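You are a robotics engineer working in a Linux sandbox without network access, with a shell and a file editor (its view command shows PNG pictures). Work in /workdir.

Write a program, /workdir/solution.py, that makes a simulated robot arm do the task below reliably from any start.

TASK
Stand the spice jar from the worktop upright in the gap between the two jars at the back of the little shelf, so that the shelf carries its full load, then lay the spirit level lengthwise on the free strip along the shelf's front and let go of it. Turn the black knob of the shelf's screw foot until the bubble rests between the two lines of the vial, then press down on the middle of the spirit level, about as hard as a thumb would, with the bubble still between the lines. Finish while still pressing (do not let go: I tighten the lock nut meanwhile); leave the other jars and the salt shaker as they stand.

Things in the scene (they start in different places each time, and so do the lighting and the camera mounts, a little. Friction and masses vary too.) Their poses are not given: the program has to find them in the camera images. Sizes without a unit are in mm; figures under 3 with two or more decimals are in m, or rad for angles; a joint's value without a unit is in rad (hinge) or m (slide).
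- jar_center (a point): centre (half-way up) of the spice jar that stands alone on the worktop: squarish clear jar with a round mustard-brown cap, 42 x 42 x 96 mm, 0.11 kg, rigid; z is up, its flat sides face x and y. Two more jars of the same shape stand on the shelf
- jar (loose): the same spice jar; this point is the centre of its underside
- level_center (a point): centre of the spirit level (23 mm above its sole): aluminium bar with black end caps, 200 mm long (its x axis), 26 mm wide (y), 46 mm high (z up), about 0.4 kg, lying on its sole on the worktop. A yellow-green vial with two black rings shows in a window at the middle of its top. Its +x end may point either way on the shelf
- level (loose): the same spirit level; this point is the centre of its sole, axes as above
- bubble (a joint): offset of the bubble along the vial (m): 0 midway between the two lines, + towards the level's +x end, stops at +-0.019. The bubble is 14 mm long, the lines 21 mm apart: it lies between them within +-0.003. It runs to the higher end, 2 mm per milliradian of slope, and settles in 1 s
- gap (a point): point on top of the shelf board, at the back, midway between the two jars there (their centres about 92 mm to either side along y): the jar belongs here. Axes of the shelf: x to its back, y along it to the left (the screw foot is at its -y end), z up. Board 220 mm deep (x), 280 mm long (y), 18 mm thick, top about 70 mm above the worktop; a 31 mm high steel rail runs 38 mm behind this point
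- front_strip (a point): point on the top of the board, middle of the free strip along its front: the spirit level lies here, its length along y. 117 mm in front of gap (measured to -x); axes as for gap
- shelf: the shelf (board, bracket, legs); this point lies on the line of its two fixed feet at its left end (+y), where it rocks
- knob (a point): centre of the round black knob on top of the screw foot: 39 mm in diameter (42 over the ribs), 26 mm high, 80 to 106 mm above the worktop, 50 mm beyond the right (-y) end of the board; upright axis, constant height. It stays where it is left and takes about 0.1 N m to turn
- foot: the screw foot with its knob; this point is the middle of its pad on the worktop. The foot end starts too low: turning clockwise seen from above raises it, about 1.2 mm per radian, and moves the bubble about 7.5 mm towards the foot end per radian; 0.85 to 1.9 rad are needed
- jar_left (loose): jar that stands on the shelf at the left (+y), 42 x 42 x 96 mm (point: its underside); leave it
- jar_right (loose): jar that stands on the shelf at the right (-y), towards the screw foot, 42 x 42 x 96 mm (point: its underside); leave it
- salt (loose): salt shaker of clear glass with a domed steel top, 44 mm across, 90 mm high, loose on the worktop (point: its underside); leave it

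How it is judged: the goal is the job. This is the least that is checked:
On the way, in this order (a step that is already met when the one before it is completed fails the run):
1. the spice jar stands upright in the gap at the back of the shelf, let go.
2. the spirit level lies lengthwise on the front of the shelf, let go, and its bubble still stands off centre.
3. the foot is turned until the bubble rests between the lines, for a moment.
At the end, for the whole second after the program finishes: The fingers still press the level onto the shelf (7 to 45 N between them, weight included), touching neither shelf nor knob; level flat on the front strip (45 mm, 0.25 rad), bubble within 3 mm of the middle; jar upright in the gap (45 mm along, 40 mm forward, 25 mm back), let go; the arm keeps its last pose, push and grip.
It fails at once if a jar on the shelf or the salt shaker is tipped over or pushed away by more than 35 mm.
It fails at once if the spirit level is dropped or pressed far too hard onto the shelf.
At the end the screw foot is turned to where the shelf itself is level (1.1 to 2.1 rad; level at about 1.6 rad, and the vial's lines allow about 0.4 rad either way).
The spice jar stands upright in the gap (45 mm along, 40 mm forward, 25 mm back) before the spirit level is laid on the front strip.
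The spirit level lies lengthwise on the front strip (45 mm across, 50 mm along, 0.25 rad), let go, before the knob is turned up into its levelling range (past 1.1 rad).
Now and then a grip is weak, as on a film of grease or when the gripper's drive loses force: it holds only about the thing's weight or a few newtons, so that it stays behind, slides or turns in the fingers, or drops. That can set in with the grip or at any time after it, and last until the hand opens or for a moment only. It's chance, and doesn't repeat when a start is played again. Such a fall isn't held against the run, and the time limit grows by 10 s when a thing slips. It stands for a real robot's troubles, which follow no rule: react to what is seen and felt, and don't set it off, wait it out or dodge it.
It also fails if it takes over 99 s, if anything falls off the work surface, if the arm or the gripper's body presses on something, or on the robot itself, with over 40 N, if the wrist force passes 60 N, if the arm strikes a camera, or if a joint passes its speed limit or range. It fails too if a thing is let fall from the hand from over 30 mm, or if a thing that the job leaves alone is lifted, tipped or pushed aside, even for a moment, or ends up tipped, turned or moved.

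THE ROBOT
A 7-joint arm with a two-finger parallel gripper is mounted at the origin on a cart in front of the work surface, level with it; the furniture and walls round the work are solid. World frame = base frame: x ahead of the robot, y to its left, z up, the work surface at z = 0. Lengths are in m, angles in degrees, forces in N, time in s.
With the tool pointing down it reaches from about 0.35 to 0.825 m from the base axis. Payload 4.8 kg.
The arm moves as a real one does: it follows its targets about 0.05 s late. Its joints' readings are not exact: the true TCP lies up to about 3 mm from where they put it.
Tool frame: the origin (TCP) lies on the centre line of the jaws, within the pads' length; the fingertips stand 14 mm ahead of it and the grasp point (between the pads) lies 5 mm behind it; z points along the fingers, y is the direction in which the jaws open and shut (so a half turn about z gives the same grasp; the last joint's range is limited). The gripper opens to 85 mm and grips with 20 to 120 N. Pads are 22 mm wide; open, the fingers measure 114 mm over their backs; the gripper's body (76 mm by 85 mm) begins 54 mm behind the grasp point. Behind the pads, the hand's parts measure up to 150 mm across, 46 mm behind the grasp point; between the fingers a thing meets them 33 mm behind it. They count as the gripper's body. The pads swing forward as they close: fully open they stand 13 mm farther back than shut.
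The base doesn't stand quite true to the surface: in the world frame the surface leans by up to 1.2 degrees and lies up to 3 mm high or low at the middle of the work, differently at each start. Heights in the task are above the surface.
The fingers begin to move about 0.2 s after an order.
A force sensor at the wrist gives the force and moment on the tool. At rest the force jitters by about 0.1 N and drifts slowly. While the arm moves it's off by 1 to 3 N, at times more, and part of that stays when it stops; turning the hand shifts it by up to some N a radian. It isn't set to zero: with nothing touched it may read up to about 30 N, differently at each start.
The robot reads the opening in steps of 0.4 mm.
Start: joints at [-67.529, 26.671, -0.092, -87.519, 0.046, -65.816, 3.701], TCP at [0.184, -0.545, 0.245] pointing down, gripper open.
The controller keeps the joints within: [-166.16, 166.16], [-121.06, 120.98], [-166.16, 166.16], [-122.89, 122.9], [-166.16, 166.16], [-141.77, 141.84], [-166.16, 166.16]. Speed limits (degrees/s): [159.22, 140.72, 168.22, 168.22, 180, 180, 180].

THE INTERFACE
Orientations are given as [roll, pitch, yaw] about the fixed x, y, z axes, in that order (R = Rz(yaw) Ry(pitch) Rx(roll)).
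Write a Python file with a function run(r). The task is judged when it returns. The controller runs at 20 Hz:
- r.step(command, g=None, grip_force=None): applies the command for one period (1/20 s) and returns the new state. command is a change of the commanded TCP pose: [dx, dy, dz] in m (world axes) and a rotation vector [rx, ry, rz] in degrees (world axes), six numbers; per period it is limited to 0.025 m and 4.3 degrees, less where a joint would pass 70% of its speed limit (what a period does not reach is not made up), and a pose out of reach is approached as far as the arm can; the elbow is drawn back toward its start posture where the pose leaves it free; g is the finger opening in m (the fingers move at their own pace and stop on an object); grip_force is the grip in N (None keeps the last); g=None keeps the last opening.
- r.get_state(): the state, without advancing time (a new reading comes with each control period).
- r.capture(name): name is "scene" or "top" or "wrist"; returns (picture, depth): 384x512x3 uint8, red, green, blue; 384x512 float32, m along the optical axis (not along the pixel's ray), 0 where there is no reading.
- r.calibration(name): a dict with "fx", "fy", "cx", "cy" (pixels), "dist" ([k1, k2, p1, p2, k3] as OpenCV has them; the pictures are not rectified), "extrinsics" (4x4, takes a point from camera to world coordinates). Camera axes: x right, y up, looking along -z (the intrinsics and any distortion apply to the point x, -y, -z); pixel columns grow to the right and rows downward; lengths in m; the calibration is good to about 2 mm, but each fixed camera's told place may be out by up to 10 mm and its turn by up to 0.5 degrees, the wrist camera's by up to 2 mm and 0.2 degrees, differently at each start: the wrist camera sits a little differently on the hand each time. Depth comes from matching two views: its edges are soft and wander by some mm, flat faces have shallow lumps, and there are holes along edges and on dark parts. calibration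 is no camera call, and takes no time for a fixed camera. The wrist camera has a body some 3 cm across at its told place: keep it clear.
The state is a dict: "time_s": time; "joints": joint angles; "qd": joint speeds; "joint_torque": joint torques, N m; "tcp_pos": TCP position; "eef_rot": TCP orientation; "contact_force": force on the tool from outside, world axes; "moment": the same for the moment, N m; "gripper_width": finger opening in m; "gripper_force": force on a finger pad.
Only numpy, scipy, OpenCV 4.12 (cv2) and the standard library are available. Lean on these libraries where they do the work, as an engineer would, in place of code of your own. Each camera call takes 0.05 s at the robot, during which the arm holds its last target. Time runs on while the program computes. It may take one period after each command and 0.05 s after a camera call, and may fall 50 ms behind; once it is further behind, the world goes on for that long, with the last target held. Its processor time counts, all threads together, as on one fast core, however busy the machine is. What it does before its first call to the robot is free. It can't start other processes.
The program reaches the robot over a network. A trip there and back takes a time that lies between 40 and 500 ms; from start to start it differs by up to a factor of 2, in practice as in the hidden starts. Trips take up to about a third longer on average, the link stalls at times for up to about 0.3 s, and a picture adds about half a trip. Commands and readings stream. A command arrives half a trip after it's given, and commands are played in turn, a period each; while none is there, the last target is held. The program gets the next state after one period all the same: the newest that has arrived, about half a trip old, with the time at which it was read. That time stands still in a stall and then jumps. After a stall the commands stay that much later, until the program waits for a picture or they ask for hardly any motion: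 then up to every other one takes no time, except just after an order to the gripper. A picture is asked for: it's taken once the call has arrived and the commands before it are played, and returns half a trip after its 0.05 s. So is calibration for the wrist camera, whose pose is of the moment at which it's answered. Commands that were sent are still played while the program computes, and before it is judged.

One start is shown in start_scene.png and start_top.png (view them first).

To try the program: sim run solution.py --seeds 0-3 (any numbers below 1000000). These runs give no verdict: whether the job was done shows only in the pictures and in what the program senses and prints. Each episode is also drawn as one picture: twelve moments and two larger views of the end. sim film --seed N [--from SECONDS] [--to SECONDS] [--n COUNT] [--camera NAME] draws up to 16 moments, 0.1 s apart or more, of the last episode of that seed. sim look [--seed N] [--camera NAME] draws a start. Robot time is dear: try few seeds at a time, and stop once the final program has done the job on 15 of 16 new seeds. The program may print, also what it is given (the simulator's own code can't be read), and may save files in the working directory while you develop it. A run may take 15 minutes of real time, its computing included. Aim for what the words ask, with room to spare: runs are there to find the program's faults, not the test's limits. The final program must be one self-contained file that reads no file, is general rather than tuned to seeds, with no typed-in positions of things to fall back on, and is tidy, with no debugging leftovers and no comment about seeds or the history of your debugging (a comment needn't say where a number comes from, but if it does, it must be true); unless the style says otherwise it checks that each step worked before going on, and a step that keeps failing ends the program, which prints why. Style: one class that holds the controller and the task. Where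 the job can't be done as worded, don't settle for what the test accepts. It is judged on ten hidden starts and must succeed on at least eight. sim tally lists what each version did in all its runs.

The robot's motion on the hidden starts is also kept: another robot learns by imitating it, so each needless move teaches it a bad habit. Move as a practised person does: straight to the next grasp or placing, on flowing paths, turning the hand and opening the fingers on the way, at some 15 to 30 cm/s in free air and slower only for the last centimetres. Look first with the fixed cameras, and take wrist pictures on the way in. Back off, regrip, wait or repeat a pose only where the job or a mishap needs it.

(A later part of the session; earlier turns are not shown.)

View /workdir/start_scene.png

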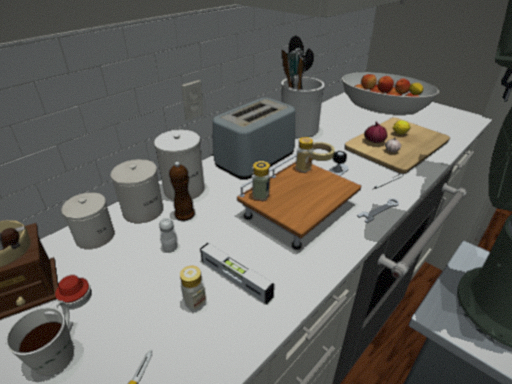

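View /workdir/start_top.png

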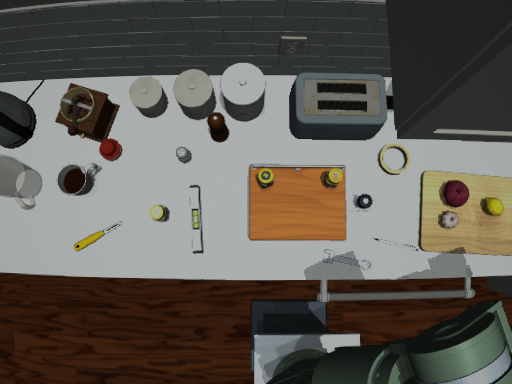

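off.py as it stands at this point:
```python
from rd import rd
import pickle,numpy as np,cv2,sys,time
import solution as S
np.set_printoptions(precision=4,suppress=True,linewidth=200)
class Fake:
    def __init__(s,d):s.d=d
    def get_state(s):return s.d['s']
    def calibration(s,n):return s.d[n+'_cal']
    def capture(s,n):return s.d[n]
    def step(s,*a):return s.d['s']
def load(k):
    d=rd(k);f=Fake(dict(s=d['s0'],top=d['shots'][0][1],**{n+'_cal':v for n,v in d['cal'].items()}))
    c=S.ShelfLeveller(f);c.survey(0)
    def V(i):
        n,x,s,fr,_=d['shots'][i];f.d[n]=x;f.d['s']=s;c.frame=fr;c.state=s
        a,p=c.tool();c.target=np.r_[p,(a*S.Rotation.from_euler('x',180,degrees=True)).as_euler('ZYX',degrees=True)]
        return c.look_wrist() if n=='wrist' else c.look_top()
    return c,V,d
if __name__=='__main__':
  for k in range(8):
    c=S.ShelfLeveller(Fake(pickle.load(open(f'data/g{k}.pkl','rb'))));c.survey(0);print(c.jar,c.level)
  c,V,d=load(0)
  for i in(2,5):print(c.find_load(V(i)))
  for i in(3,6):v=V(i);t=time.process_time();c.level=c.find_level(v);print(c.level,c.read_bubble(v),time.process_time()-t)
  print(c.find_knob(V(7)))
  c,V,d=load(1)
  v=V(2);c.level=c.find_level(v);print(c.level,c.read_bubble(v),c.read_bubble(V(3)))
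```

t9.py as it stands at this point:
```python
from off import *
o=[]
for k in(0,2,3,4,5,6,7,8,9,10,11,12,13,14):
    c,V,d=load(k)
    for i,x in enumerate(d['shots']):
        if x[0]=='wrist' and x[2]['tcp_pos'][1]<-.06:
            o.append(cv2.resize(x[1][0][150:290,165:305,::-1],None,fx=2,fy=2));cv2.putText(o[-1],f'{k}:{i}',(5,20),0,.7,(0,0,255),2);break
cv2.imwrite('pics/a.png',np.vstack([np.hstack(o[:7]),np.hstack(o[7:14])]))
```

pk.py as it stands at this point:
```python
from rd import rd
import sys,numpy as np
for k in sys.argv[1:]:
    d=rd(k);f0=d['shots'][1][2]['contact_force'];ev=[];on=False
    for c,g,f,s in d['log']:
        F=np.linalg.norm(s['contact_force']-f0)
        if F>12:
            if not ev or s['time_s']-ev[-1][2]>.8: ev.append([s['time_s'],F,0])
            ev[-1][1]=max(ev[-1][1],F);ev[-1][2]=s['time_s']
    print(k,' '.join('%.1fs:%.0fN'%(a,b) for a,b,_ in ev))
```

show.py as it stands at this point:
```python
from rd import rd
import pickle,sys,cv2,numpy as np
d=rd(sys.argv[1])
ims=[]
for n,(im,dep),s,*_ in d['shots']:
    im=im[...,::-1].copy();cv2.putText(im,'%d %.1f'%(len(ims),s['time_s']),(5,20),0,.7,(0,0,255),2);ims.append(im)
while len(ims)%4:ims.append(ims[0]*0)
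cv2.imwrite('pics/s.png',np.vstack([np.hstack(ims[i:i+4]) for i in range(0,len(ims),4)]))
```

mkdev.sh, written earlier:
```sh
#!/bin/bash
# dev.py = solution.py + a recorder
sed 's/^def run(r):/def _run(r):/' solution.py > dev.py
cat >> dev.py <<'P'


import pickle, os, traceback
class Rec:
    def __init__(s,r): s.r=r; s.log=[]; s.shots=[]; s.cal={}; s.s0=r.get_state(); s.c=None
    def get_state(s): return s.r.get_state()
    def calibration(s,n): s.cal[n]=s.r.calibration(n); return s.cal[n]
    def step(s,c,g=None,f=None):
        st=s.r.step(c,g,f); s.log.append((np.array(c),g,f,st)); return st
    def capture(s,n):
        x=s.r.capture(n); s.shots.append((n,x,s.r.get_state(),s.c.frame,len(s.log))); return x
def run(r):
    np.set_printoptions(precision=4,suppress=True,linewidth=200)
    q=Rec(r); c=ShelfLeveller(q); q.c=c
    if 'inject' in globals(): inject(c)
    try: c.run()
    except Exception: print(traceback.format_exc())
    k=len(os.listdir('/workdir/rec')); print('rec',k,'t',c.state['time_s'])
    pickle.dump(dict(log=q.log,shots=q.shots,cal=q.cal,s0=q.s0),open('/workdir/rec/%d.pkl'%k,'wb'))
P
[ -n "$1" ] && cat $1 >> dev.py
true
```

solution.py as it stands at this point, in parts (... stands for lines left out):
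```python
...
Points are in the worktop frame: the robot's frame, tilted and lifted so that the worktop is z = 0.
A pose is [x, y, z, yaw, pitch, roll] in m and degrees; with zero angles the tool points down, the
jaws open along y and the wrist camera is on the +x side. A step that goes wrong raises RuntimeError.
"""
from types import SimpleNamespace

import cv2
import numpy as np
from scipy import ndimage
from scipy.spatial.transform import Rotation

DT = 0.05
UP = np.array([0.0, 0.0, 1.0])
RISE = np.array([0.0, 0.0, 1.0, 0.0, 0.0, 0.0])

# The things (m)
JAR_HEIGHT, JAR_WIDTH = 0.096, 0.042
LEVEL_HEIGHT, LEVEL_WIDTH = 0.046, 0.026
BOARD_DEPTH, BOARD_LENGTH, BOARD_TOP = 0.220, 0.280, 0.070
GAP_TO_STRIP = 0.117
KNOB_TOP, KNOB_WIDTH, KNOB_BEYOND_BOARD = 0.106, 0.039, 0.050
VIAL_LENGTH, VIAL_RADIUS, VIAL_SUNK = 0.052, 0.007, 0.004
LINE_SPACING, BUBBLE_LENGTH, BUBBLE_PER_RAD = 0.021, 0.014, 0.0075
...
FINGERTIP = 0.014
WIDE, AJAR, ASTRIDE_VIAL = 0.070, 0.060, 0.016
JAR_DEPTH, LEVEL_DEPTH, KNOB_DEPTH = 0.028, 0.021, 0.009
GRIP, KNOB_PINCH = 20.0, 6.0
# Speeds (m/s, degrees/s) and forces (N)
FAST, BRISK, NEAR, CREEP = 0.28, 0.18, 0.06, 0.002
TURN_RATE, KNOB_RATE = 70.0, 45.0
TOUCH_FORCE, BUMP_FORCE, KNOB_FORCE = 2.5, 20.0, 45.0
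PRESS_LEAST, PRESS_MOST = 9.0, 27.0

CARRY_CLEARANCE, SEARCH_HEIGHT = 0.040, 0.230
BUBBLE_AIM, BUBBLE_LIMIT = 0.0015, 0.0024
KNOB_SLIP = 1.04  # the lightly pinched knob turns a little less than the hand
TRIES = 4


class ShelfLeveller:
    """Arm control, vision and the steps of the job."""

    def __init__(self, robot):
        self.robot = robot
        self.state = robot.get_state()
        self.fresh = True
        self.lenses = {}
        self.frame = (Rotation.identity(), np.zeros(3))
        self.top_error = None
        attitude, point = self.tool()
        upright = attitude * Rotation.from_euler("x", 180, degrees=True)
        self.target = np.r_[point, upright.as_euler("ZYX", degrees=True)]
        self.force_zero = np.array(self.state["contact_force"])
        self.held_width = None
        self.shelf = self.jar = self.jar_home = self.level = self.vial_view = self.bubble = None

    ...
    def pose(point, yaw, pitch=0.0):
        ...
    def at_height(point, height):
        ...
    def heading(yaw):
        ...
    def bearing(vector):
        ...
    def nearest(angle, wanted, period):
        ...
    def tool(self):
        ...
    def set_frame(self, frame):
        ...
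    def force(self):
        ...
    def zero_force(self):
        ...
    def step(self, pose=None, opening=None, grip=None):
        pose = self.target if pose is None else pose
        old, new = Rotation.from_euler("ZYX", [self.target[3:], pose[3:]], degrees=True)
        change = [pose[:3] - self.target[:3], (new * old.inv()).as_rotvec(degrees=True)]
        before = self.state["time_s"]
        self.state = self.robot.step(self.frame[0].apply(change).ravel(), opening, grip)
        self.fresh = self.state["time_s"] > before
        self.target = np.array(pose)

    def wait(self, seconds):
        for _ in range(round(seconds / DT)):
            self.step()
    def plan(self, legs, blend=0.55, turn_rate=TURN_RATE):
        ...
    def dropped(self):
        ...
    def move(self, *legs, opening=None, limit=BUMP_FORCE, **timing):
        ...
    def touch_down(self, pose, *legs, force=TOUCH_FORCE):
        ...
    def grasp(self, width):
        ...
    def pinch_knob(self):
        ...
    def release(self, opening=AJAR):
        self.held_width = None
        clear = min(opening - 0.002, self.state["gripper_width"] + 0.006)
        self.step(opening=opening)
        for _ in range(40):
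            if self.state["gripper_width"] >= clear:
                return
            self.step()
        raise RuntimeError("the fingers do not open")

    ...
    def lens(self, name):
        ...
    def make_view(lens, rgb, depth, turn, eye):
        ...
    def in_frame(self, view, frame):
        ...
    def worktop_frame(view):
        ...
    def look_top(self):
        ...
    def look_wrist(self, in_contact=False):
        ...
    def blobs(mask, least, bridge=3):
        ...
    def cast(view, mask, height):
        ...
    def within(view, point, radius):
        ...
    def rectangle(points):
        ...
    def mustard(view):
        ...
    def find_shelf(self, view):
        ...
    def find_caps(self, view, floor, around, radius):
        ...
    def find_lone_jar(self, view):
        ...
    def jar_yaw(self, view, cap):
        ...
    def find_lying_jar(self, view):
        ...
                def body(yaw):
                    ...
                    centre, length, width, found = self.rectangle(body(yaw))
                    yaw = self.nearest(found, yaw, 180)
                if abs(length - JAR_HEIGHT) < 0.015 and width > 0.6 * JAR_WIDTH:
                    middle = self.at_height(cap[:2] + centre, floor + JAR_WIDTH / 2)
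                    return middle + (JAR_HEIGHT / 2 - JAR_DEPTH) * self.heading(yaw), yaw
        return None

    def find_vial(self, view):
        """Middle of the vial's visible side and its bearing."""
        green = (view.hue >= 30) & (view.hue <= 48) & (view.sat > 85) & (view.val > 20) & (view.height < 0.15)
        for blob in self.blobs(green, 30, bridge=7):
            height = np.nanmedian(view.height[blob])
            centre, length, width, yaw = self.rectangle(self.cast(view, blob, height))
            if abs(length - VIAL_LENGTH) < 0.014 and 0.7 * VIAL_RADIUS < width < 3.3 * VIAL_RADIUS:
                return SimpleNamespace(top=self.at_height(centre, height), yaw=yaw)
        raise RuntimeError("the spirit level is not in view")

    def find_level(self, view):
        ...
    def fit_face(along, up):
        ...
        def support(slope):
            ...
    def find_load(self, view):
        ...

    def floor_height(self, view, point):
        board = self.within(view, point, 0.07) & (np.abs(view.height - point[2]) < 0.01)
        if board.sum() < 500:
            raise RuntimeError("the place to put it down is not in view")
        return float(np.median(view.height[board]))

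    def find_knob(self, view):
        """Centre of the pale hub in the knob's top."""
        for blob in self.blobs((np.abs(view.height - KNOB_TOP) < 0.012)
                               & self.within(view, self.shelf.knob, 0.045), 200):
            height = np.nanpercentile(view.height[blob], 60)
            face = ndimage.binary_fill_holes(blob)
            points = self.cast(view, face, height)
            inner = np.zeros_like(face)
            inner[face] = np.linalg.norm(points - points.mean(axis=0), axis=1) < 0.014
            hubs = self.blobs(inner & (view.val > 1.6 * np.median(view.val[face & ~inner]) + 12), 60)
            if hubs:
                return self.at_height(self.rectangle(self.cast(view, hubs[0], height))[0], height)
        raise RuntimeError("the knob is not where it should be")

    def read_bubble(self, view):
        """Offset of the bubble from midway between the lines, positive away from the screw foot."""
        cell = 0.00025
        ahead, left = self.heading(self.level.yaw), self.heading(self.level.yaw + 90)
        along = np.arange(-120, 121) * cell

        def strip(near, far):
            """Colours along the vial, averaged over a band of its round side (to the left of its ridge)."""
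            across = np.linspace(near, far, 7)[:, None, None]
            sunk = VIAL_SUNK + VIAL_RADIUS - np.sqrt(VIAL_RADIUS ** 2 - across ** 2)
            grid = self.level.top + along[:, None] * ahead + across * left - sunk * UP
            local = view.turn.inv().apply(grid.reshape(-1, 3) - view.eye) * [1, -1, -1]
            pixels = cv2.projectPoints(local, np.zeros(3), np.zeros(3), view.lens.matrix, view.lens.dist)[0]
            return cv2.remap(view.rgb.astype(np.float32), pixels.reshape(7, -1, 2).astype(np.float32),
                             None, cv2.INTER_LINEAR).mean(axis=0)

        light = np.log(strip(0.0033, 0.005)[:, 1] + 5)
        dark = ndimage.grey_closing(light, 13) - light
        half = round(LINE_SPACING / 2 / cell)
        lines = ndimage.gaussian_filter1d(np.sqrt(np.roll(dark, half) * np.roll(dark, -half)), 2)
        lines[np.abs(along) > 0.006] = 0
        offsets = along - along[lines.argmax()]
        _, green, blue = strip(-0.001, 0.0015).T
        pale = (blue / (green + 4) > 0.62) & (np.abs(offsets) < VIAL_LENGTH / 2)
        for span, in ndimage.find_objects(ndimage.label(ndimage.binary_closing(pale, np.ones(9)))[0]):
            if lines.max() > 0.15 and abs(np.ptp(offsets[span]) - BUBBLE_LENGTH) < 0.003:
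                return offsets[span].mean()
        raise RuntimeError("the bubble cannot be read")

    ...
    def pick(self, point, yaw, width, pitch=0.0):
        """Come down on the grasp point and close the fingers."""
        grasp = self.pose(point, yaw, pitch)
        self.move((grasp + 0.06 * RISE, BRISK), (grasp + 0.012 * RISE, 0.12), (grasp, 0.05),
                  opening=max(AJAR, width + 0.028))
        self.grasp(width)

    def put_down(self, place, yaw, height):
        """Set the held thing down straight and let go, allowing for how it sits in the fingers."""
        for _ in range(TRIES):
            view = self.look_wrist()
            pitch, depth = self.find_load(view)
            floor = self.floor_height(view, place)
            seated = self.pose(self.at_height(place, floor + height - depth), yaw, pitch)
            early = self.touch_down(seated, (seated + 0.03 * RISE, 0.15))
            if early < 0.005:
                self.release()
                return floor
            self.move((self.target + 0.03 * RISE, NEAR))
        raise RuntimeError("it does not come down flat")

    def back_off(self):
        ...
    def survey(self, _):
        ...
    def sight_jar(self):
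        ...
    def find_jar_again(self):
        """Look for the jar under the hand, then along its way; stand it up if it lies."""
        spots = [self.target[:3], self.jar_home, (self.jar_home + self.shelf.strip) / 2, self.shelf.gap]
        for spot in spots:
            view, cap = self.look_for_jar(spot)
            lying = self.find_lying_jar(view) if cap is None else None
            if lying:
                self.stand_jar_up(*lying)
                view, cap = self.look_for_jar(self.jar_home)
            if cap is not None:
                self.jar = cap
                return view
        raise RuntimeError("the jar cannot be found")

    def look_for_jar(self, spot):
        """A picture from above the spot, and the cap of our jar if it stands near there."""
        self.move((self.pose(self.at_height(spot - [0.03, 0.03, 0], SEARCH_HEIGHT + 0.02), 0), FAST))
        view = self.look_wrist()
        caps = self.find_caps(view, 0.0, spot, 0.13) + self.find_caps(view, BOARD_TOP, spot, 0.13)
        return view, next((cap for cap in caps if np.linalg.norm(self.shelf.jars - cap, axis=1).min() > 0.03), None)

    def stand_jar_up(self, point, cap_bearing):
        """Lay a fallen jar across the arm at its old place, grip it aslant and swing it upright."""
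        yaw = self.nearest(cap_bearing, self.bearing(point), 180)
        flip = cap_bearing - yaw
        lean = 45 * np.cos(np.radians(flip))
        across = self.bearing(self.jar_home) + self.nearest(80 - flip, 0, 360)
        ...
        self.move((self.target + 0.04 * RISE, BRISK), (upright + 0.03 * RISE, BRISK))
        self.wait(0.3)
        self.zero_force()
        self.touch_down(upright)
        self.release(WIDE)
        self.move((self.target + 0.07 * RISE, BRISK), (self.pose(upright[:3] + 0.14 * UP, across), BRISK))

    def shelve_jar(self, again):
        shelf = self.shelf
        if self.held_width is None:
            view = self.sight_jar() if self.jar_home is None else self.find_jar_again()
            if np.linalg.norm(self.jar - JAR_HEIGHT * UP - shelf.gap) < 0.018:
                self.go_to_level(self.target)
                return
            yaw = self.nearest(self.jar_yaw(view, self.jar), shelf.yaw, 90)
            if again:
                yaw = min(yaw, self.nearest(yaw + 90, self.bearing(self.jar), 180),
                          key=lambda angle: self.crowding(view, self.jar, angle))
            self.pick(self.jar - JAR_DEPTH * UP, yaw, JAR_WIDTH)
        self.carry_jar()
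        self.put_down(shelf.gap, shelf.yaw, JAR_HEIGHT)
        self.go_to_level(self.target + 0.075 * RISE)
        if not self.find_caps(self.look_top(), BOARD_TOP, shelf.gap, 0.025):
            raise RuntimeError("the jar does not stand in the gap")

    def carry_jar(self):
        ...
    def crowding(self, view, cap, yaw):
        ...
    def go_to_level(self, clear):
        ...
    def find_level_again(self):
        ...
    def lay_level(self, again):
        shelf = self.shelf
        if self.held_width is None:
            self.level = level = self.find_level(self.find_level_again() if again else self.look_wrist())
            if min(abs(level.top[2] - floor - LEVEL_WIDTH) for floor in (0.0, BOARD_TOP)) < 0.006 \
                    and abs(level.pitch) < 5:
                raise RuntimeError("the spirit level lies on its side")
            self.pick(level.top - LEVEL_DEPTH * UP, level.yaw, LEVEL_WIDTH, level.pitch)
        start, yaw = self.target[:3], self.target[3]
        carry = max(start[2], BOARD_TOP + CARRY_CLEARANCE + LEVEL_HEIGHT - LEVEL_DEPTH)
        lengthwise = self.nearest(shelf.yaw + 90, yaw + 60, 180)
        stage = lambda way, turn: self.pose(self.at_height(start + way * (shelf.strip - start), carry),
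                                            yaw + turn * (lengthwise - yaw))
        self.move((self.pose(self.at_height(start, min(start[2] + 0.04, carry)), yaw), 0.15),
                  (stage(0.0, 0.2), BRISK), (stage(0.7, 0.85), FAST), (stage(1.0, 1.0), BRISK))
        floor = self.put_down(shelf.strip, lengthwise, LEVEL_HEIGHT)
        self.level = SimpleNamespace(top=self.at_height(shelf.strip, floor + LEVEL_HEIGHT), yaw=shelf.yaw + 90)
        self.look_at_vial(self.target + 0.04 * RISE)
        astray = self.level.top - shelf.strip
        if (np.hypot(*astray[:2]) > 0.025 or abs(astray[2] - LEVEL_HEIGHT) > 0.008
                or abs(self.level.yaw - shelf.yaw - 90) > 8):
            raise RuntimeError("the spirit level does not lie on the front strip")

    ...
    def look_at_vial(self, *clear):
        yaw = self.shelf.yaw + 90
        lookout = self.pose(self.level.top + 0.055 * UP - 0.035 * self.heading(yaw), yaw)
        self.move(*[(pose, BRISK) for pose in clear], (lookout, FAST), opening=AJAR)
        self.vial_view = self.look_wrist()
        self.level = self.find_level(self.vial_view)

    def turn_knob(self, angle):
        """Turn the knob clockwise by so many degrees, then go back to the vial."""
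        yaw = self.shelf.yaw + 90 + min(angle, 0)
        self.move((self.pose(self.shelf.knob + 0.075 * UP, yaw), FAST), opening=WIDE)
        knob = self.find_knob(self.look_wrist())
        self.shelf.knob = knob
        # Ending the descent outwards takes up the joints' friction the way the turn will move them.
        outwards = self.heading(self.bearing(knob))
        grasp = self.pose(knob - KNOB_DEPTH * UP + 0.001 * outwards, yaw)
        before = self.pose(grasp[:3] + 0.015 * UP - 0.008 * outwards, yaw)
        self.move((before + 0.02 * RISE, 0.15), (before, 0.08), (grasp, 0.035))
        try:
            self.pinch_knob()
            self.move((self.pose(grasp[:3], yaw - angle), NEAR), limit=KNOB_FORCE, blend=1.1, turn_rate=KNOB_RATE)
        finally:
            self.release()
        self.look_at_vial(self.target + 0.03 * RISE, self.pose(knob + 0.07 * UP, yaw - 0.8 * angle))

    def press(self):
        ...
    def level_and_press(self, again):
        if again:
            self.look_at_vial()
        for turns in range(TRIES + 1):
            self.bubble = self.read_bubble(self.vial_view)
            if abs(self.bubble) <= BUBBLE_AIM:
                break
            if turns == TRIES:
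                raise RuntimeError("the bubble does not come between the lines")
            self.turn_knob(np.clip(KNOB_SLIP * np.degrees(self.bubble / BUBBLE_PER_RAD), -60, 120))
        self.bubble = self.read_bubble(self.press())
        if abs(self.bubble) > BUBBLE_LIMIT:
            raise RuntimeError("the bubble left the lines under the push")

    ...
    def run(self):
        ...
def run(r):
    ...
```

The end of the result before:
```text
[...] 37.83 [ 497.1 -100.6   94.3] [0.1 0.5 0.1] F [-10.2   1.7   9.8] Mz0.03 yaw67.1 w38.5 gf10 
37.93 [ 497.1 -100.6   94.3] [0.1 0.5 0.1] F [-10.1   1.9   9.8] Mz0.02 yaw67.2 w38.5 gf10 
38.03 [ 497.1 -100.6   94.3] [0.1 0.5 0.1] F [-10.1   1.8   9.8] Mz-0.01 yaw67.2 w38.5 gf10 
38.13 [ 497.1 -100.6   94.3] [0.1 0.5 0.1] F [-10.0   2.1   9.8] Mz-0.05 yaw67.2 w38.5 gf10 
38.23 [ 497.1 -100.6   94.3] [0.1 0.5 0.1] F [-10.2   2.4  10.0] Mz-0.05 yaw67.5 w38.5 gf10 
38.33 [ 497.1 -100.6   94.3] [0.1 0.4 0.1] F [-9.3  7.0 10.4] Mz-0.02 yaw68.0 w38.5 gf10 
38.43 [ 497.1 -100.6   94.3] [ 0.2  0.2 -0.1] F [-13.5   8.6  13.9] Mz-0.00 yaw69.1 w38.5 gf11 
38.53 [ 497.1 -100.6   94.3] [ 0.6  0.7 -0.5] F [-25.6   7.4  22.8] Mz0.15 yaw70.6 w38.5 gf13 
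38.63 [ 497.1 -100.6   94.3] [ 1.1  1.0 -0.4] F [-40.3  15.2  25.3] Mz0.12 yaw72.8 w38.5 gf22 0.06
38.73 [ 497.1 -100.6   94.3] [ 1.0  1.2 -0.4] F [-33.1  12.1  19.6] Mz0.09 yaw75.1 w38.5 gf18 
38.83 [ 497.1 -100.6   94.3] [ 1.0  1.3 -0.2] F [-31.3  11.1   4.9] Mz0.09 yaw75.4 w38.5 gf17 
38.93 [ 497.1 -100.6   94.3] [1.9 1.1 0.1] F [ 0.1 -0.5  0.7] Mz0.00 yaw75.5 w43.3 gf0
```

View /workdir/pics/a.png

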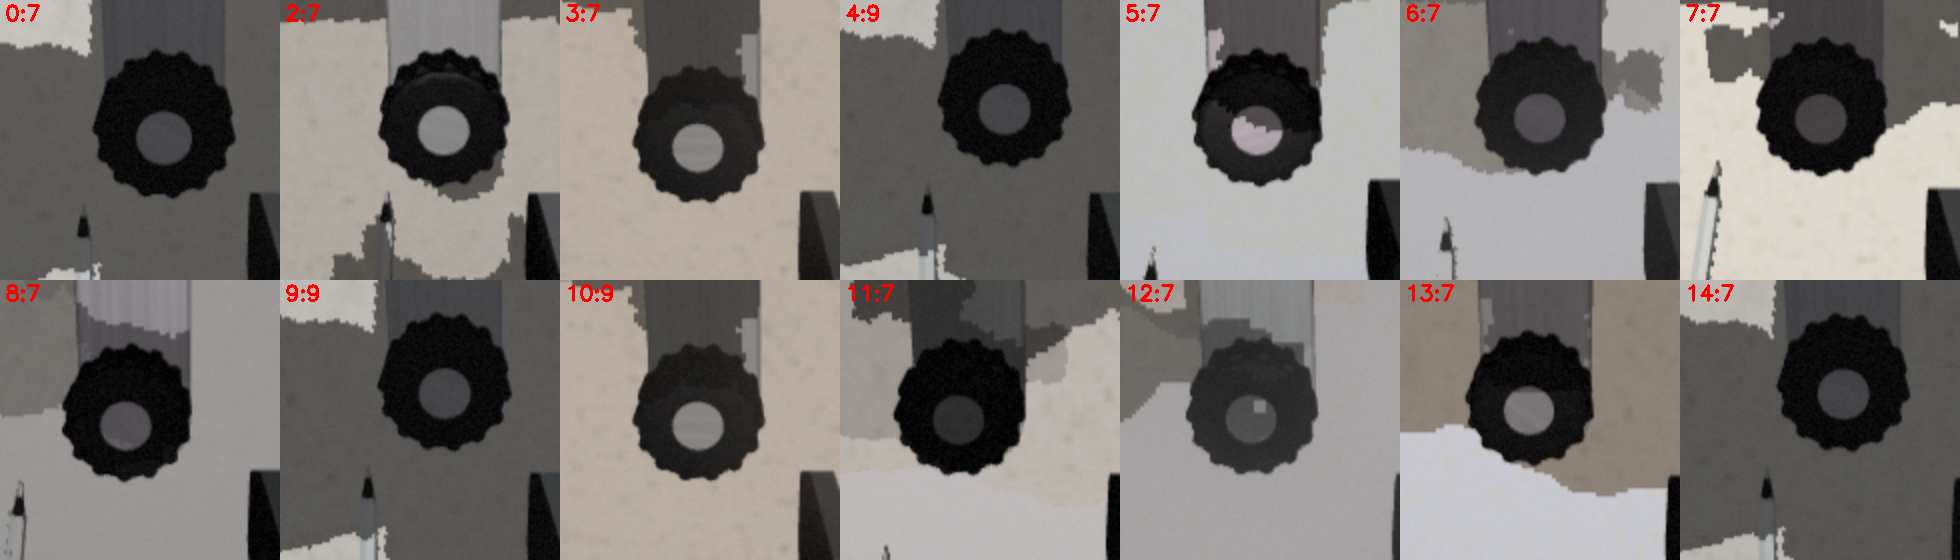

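```bash
cd /workdir; python3 - <<'E'
exec(open('ed.py').read())
repf('find_knob','    def read_bubble','''    def find_knob(self, view):
        """Centre of the knob's top: of its pale hub if that shows clearly, else of its outline."""
        for blob in self.blobs((np.abs(view.height - KNOB_TOP) < 0.012)
                               & self.within(view, self.shelf.knob, 0.045), 200):
            height = np.nanpercentile(view.height[blob], 60)
            face = ndimage.binary_fill_holes(blob) & ~(view.height < height - 0.003)
            points = self.cast(view, face, height)
            centre, size, _, _ = self.rectangle(points)
            if abs(size - KNOB_WIDTH) > 0.012:
                continue
            inner = np.zeros_like(face)
            inner[face] = np.linalg.norm(points[:, :2] - centre, axis=1) < 0.013
            self.dbg = centre
            for hub in self.blobs(inner & (view.val > np.median(view.val[face & ~inner]) + 22), 60)[:1]:
                middle, length, width, _ = self.rectangle(self.cast(view, hub, height))
                if length - width < 0.002 and width > 0.012:
                    centre = middle
            return self.at_height(centre, height)
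        raise RuntimeError("the knob is not where it should be")

''')
rep("KNOB_SLIP * ","");rep("KNOB_SLIP = 1.04  # the lightly pinched knob turns a little less than the hand\n","")
rep("0.0015, 0.0024","0.0018, 0.0025")
rep('''        # Ending the descent outwards takes up the joints' friction the way the turn will move them.
        outwards = self.heading(self.bearing(knob))
        grasp = self.pose(knob - KNOB_DEPTH * UP + 0.001 * outwards, yaw)
        before = self.pose(grasp[:3] + 0.015 * UP - 0.008 * outwards, yaw)
''','''        # Coming in aslant takes up the joints' friction in the direction in which the turn moves them.
        aslant = 0.007 * np.sign(angle) * self.heading(self.bearing(knob))
        grasp = self.pose(knob - KNOB_DEPTH * UP, yaw)
        before = self.pose(grasp[:3] + 0.015 * UP - aslant, yaw)
''')
save()
E
cat > t9.py <<'E'
from off import *
for k in(0,2,3,4,5,6,7,8,9,10,11,12,13,14):
    c,V,d=load(k)
    for i,x in enumerate(d['shots']):
        if x[0]=='wrist' and x[2]['tcp_pos'][1]<-.06:
            K=c.find_knob(V(i));print(k,i,K,((c.dbg-K[:2])*1e3).round(1));break
E
python3 t9.py
```

```text
0 7 [ 0.4868 -0.1378  0.1075] [0.5 2.4]
2 7 [ 0.4753 -0.1375  0.106 ] [0.8 2.7]
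3 7 [ 0.5261 -0.0977  0.1072] [0.6 2. ]
4 9 [ 0.4874 -0.1355  0.1072] [0.6 2. ]
5 7 [ 0.507 -0.103  0.106] [0.4 2.3]
6 7 [ 0.5021 -0.1212  0.1061] [0.6 2.2]
7 7 [ 0.4928 -0.1411  0.1072] [1.1 2.5]
8 7 [ 0.5011 -0.134   0.1064] [1.  2.5]
9 9 [ 0.4869 -0.1366  0.1073] [1.  2.7]
10 9 [ 0.5262 -0.0973  0.1074] [0.4 2.2]
11 7 [ 0.4951 -0.0984  0.1067] [3.2 2.8]
12 7 [ 0.5346 -0.1397  0.1062] [0.2 2.2]
13 7 [ 0.5116 -0.0938  0.1043] [0.1 2.4]
14 7 [ 0.4873 -0.1365  0.1072] [1.5 2.2]
```

```bash
cd /workdir; python3 - <<'E'
exec(open('ed.py').read())
rep("            self.dbg = centre\n","");rep("axis=1) < 0.013","axis=1) < 0.014")
save()
E
./mkdev.sh; sim run dev.py --seeds 10-15 | grep -v -e find_load -e drawn; python3 pk.py 15 16 17 18 19 20
```

```text
seed 10: ran (38.88 s)
  peaks (forces smoothed over 0.04 s; joint_speed as a share of its limit): {'wrist_N': 23.36, 'joint_speed': 0.51}
  printed:
    rec 16
      13.2 touch_down 0.0008 [0.8 0.4 5.1] 
      23.7 touch_down 0.0011 [-4.2  0.8 11.4] 
      25.2 read_bubble 0.0104  
      29.0 pinch_knob None [-5.1  2.3  4. ] 9.849048033356667
      34.4 read_bubble -0.0004  
      36.9 touch_down 0.0021 [-1.3  0.3  4.9] 
      37.5 read_bubble -0.0006  
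    Done: pressing with 16 N, bubble -0.6 mm off centre.
seed 11: ran (38.13 s)
  peaks (forces smoothed over 0.04 s; joint_speed as a share of its limit): {'wrist_N': 24.69, 'joint_speed': 0.5}
  printed:
    rec 15
      12.4 touch_down 0.0009 [0.4 0.2 3.4] 
      22.6 touch_down 0.0009 [-0.7 -1.2  3. ] 
      24.1 read_bubble 0.0132  
      27.6 pinch_knob None [-4.8  2.   6.7] 9.803785756230354
      33.6 read_bubble -0.001  
      36.3 touch_down 0.0015 [-1.4  0.6  8.7] 
      36.8 read_bubble -0.001  
    Done: pressing with 15 N, bubble -1.0 mm off centre.
seed 12: ran (38.01 s)
  peaks (forces smoothed over 0.04 s; joint_speed as a share of its limit): {'wrist_N': 28.66, 'joint_speed': 0.47}
  printed:
    rec 18
      12.4 touch_down 0.0015 [-0.6 -0.2  3.3] 
      21.6 touch_down 0.0028 [ 2.4  2.4 14.6] 
      23.2 read_bubble 0.0115  
      26.7 pinch_knob None [-5.4  0.4  4.6] 9.572928249835968
      32.5 read_bubble 0.0015  
      35.9 touch_down 0.0003 [-0.6  0.4  4.7] 
      36.7 read_bubble 0.0014  
    Done: pressing with 21 N, bubble +1.4 mm off centre.
seed 13: ran (38.9 s)
  peaks (forces smoothed over 0.04 s; joint_speed as a share of its limit): {'wrist_N': 27.09, 'joint_speed': 0.5}
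  printed:
    rec 17
      12.6 touch_down 0.0017 [0.3 0.3 3. ] 
      22.1 touch_down 0.0024 [-5.7  3.4 13.3] 
      24.2 read_bubble 0.014  
      27.8 pinch_knob None [-4.2  1.2  4.4] 9.792948514223099
      34.1 read_bubble 0.0011  
      36.9 touch_down 0.0015 [-1.   0.4  6.4] 
      37.5 read_bubble 0.0009  
    Done: pressing with 15 N, bubble +0.9 mm off centre.
seed 14: ran (35.71 s)
  peaks (forces smoothed over 0.04 s; joint_speed as a share of its limit): {'wrist_N': 41.52, 'joint_speed': 0.5}
  printed:
    rec 19
      12.5 touch_down 0.0013 [0.5 0.  2.9] 
      21.8 touch_down 0.0019 [-14.5  -0.6  20.7] 
      23.3 read_bubble 0.0094  
      26.8 pinch_knob None [-4.7  2.5  5.7] 9.617762267589569
      31.8 read_bubble -0.0013  
      33.9 touch_down 0.0017 [ 1.7  1.2 14.5] 
      34.4 read_bubble -0.0015  
    Done: pressing with 19 N, bubble -1.5 mm off centre.
seed 15: ran (38.23 s)
  peaks (forces smoothed over 0.04 s; joint_speed as a share of its limit): {'wrist_N': 19.43, 'joint_speed': 0.49}
  printed:
    rec 20
      12.6 touch_down 0.001 [ 0.6 -0.6  7.1] 
      22.3 touch_down 0.0014 [-1.3  0.4  6.2] 
      23.8 read_bubble 0.0099  
      27.4 pinch_knob None [-4.6  1.7  3.5] 9.39271979033947
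      32.7 read_bubble 0.0005  
      36.4 touch_down -0.0002 [-0.7  0.1  5.8] 
      36.9 read_bubble 0.0004  
    Done: pressing with 14 N, bubble +0.4 mm off centre.
6 run
15 17.3s:21N 27.5s:25N
16 13.2s:12N 18.6s:20N 23.8s:16N 28.9s:24N
17 12.7s:13N 17.9s:30N 27.7s:24N
18 7.1s:17N 17.4s:14N 21.7s:29N 27.2s:22N
19 21.8s:44N 27.2s:27N 33.9s:15N
20 7.0s:13N 12.7s:17N 22.4s:13N 27.3s:14N 28.1s:20N
```

```bash
cd /workdir; python3 - <<'E'
exec(open('ed.py').read())
rep('''    def put_down(self, place, yaw, height):''','''    def inwards(self, point, distance):
        """A shift towards the base. Coming down from there, the elbow keeps opening to the end:
        if it had to reverse against its friction, the hand would stick and then jerk."""
        return -distance * self.heading(self.bearing(point))

    def put_down(self, place, yaw, height, lead_in=(0.0, 0.0, 0.0)):''')
rep("(seated + 0.03 * RISE, 0.15))","(seated + 0.03 * RISE + np.r_[lead_in, 0, 0, 0], 0.15))")
rep('''        stage = lambda way, turn: self.pose(self.at_height(start + way * (shelf.strip - start), carry),
                                            yaw + turn * (lengthwise - yaw))
''','''        lead_in = self.inwards(shelf.strip, 0.018)

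        def stage(way, turn):
            point = start + way * (shelf.strip + lead_in - start)
            return self.pose(self.at_height(point, carry), yaw + turn * (lengthwise - yaw))

''')
rep("lengthwise, LEVEL_HEIGHT)","lengthwise, LEVEL_HEIGHT, lead_in)")
rep('''        lookout = self.pose(self.level.top + 0.055 * UP - 0.035 * self.heading(yaw), yaw)
''','''        top = self.level.top
        lookout = self.pose(top + 0.055 * UP - 0.035 * self.heading(yaw) + self.inwards(top, 0.018), yaw)
''')
rep('''        # Coming in aslant takes up the joints' friction in the direction in which the turn moves them.
        aslant = 0.007 * np.sign(angle) * self.heading(self.bearing(knob))
''','')
rep('''        before = self.pose(grasp[:3] + 0.015 * UP - aslant, yaw)
''','''        # A clockwise turn opens the elbow, the other one closes it.
        before = self.pose(grasp[:3] + 0.015 * UP + self.inwards(knob, 0.007 * np.sign(angle)), yaw)
''')
save()
E
cat > inj3.py <<'E'
def inject(c):
    step=c.step; todo={'jar':.30,'level':.26}; wait=[0]
    def s(pose=None,opening=None,grip=None):
        if c.held_width:
            k='jar' if c.held_width>.033 else 'level'
            if k in todo and c.target[1]<todo[k]:
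                del todo[k]; opening=c.held_width+.003; wait[0]=6; print('drop',k,c.state['time_s'])
            elif wait[0]:
                wait[0]-=1
                if not wait[0]: opening=0.0
        step(pose,opening,grip)
    c.step=s
E
./mkdev.sh inj3.py; sim run dev.py --seeds 14-14
```

```text
seed 14: ran (31.37 s)
  peaks (forces smoothed over 0.04 s; joint_speed as a share of its limit): {'wrist_N': 7.22, 'joint_speed': 0.23}
  printed:
    rec 21
    drop jar 8.2833
    9.3 s, shelving the jar: it slipped out of the fingers
      11.3 find_lying_jar None  
      13.4 find_lying_jar None  
      14.9 find_lying_jar None  
      16.4 find_lying_jar None  
    16.4 s, shelving the jar: the jar cannot be found
      18.0 find_lying_jar None  
      20.2 find_lying_jar None  
      21.7 find_lying_jar None  
      23.2 find_lying_jar None  
    23.2 s, shelving the jar: the jar cannot be found
      24.8 find_lying_jar None  
      27.0 find_lying_jar None  
      28.5 find_lying_jar None  
      30.0 find_lying_jar None  
    30.0 s, shelving the jar: the jar cannot be found
    Stopped: shelving the jar failed 4 times.
seed 14 drawn, picture: /workdir/pics/film_35_14.png
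1 run
```

```bash
cd /workdir; python3 show.py 21; python3 -c "
import cv2;a=cv2.imread('pics/s.png');cv2.imwrite('pics/s.png',a[:768])"; sim film --seed 14 --from 8.2 --to 9.8 --n 12
```

View /workdir/pics/s.png

```text
picture: /workdir/pics/part_2_14.png
```

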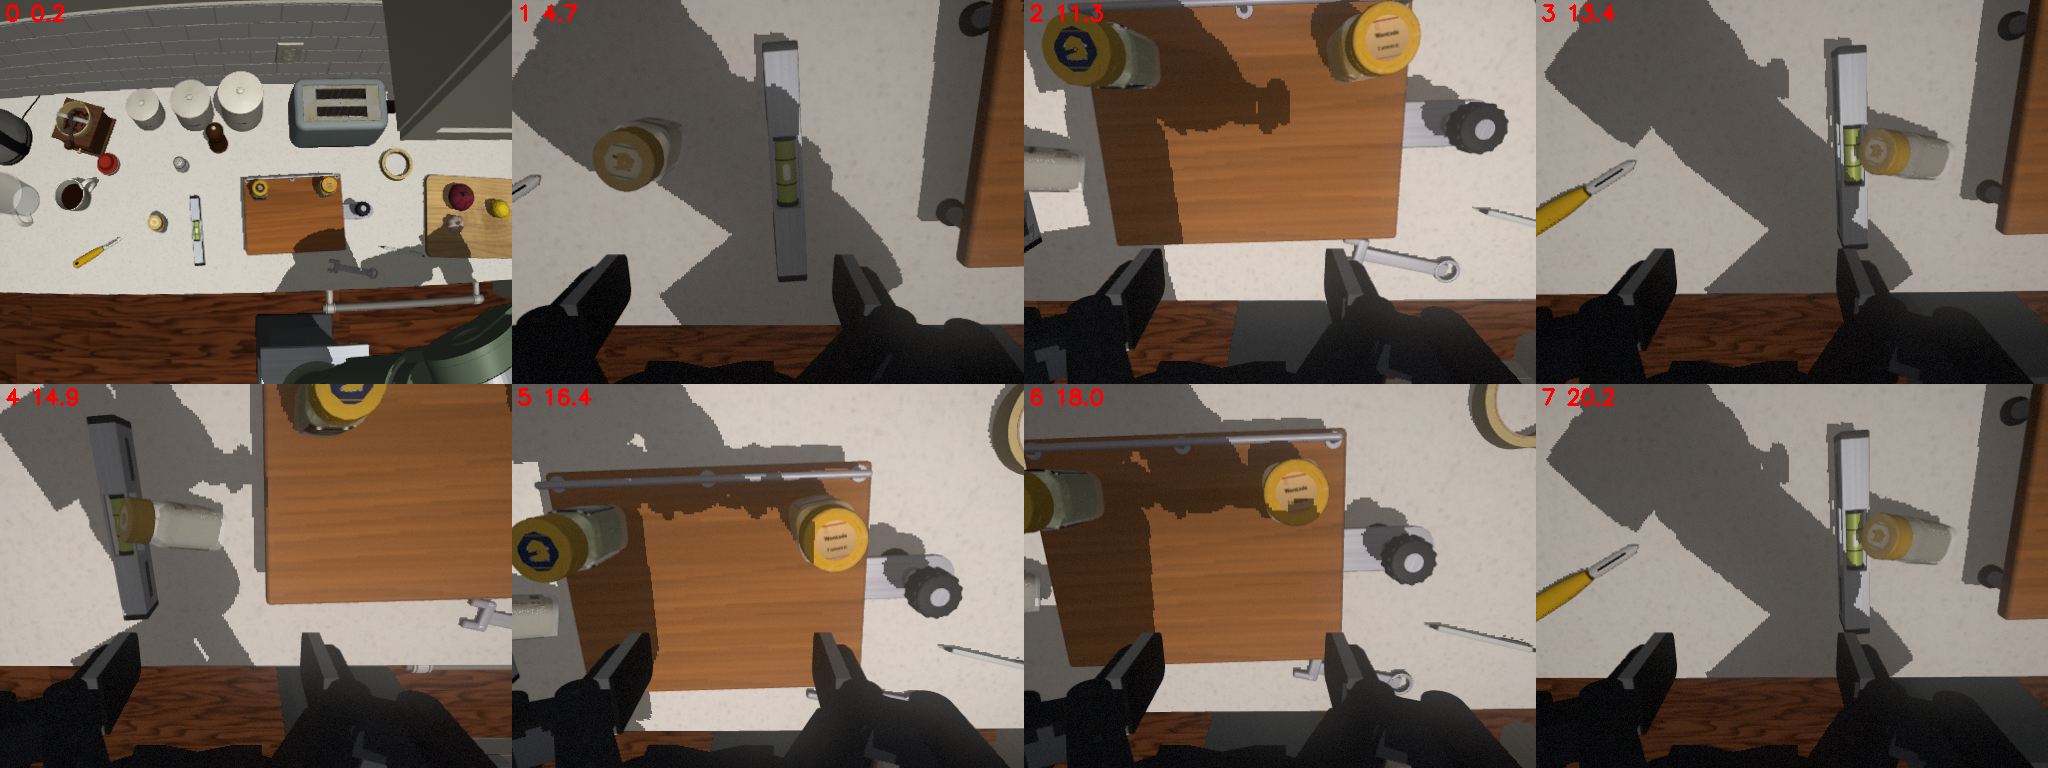

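```bash
cd /workdir; python3 - <<'E'
exec(open('ed.py').read())
rep("from scipy import ndimage\n","from scipy import ndimage\nfrom scipy.optimize import least_squares\n")
repf('find_lying_jar','    def find_vial','''    def find_fallen_jar(self, view):
        """Grasp point, bearing and slope (towards the cap) of a jar that lies or leans, or None."""
        raised = (view.height > 0.012) & (view.height < BOARD_TOP + JAR_HEIGHT)
        raised &= ~((view.hue < 17) & (view.sat > 110))
        for jar in self.shelf.jars:
            raised &= ~self.within(view, jar, 0.035)
        for blob in self.blobs(self.mustard(view) & raised & (view.height > 0.028), 150)[:3]:
            lid = view.points[blob & raised].astype(float)
            cap = np.median(lid, axis=0)
            near = view.points[raised & self.within(view, cap, 0.1)][::4].astype(float)

            def axis(fit):
                yaw, slope, aside, sunk = fit
                ahead = Rotation.from_euler("ZY", [yaw, -slope], degrees=True).as_matrix()
                return cap + ahead @ [0, aside / 1000, -sunk / 1000], ahead[:, 0]

            def misfit(fit, points):
                origin, ahead = axis(fit)
                return np.linalg.norm(np.cross(points - origin, ahead), axis=1) - JAR_WIDTH / 2 - 0.001

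            def body(fit):
                origin, ahead = axis(fit)
                along = (near - origin) @ ahead
                return near[(along > -0.085) & (along < -0.01) & (np.abs(misfit(fit, near)) < 0.005)]

            fit = max(((yaw, slope, 0, 15) for yaw in range(0, 360, 10) for slope in range(0, 61, 12)),
                      key=lambda guess: len(body(guess)))
            for _ in range(3):
                if len(body(fit)) > 100:
                    fit = least_squares(misfit, fit, args=(body(fit),), loss="soft_l1", f_scale=0.002).x
            origin, ahead = axis(fit)
            along = (body(fit) - origin) @ ahead
            if len(along) > 100 and np.ptp(along) > 0.055 and -10 < fit[1] < 70:
                top = np.percentile((lid - origin) @ ahead, 95)
                return origin + (top - JAR_DEPTH) * ahead, fit[0], max(fit[1], 0.0)
        return None

''')
rep('''            lying = self.find_lying_jar(view) if cap is None else None
            if lying:
                self.stand_jar_up(*lying)''','''            fallen = self.find_fallen_jar(view) if cap is None else None
            if fallen:
                self.stand_jar_up(*fallen)''')
rep("stand it up if it lies","stand it up if it has fallen")
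repf('stand_jar_up','    def shelve_jar','''    def stand_jar_up(self, point, cap_bearing, slope):
        """Bring a fallen jar to its old place and swing it upright, the hand leaning across the arm.

        The hand leans 45 degrees or so at most, so a jar that lies flatter is regripped aslant.
        """
        yaw = self.nearest(cap_bearing, self.bearing(point), 180)
        flip = cap_bearing - yaw
        side = np.cos(np.radians(flip))
        across = self.bearing(self.jar_home) + self.nearest(80 - flip, 0, 360)

        def home(height, lean):
            return self.pose(self.at_height(self.jar_home, height), across, side * lean)

        self.pick(point + 0.003 * UP, yaw, JAR_WIDTH)
        legs = [(self.target + 0.11 * RISE, BRISK), (home(point[2] + 0.11, 0), FAST)]
        if slope < 40:
            self.lower_and_release(home(JAR_WIDTH / 2 + 0.003, slope), legs)
            slope = 45
            self.move((home(JAR_WIDTH / 2 + 0.004, slope), NEAR))
            self.grasp(JAR_WIDTH)
            legs = [(self.target + 0.04 * RISE, BRISK)]
        self.lower_and_release(home(JAR_HEIGHT - JAR_DEPTH + 0.002, slope - 90), legs)
        self.move((self.target + 0.07 * RISE, BRISK), (home(SEARCH_HEIGHT, 0), BRISK))

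    def lower_and_release(self, pose, legs):
        self.move(*legs, (pose + 0.03 * RISE, BRISK))
        self.wait(0.3)
        self.zero_force()
        self.touch_down(pose)
        self.release(WIDE)

''')
rep("self.held_width = None\n        self.shelf","self.held_width = self.last_held = None\n        self.shelf")
rep('''        self.target = np.array(pose)

    def wait''','''        self.target = np.array(pose)
        if self.held_width is not None and self.state["gripper_width"] > self.held_width - 0.003:
            self.last_held = self.tool()[1]

    def wait''')
rep("spots = [self.target[:3], self.jar_home, (self.jar_home + self.shelf.strip) / 2, self.shelf.gap]",
 "spots = [self.jar_home, (self.jar_home + self.shelf.strip) / 2, self.shelf.gap]\n        if self.last_held is not None:\n            spots.insert(0, self.last_held)")
rep("Look for the jar under the hand, then","Look for the jar where it was last held, then")
save()
E
sed -i 's/find_lying_jar/find_fallen_jar/' mkdev.sh
cat > t9.py <<'E'
from off import *
for k,I in((21,(2,3,4,5,6)),(9,(2,)),(10,(2,))):
    c,V,d=load(k)
    for i in I:
        v=V(i);t=time.process_time();print(k,i,c.find_fallen_jar(v),round(time.process_time()-t,2))
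E
python3 t9.py
```

```text
21 2 None 0.01
21 3 (array([0.4984, 0.2996, 0.0538]), np.float64(78.39980864578689), np.float64(32.71325361700319)) 0.1
21 4 (array([0.4963, 0.3005, 0.0515]), np.float64(78.82976291558461), np.float64(32.640819374722675)) 0.08
21 5 None 0.01
21 6 None 0.01
9 2 (array([0.5562, 0.4799, 0.0188]), np.float64(17.012258184163944), 0.0) 0.07
10 2 (array([0.4345, 0.466 , 0.0191]), np.float64(164.45693977542751), 0.0) 0.07
```

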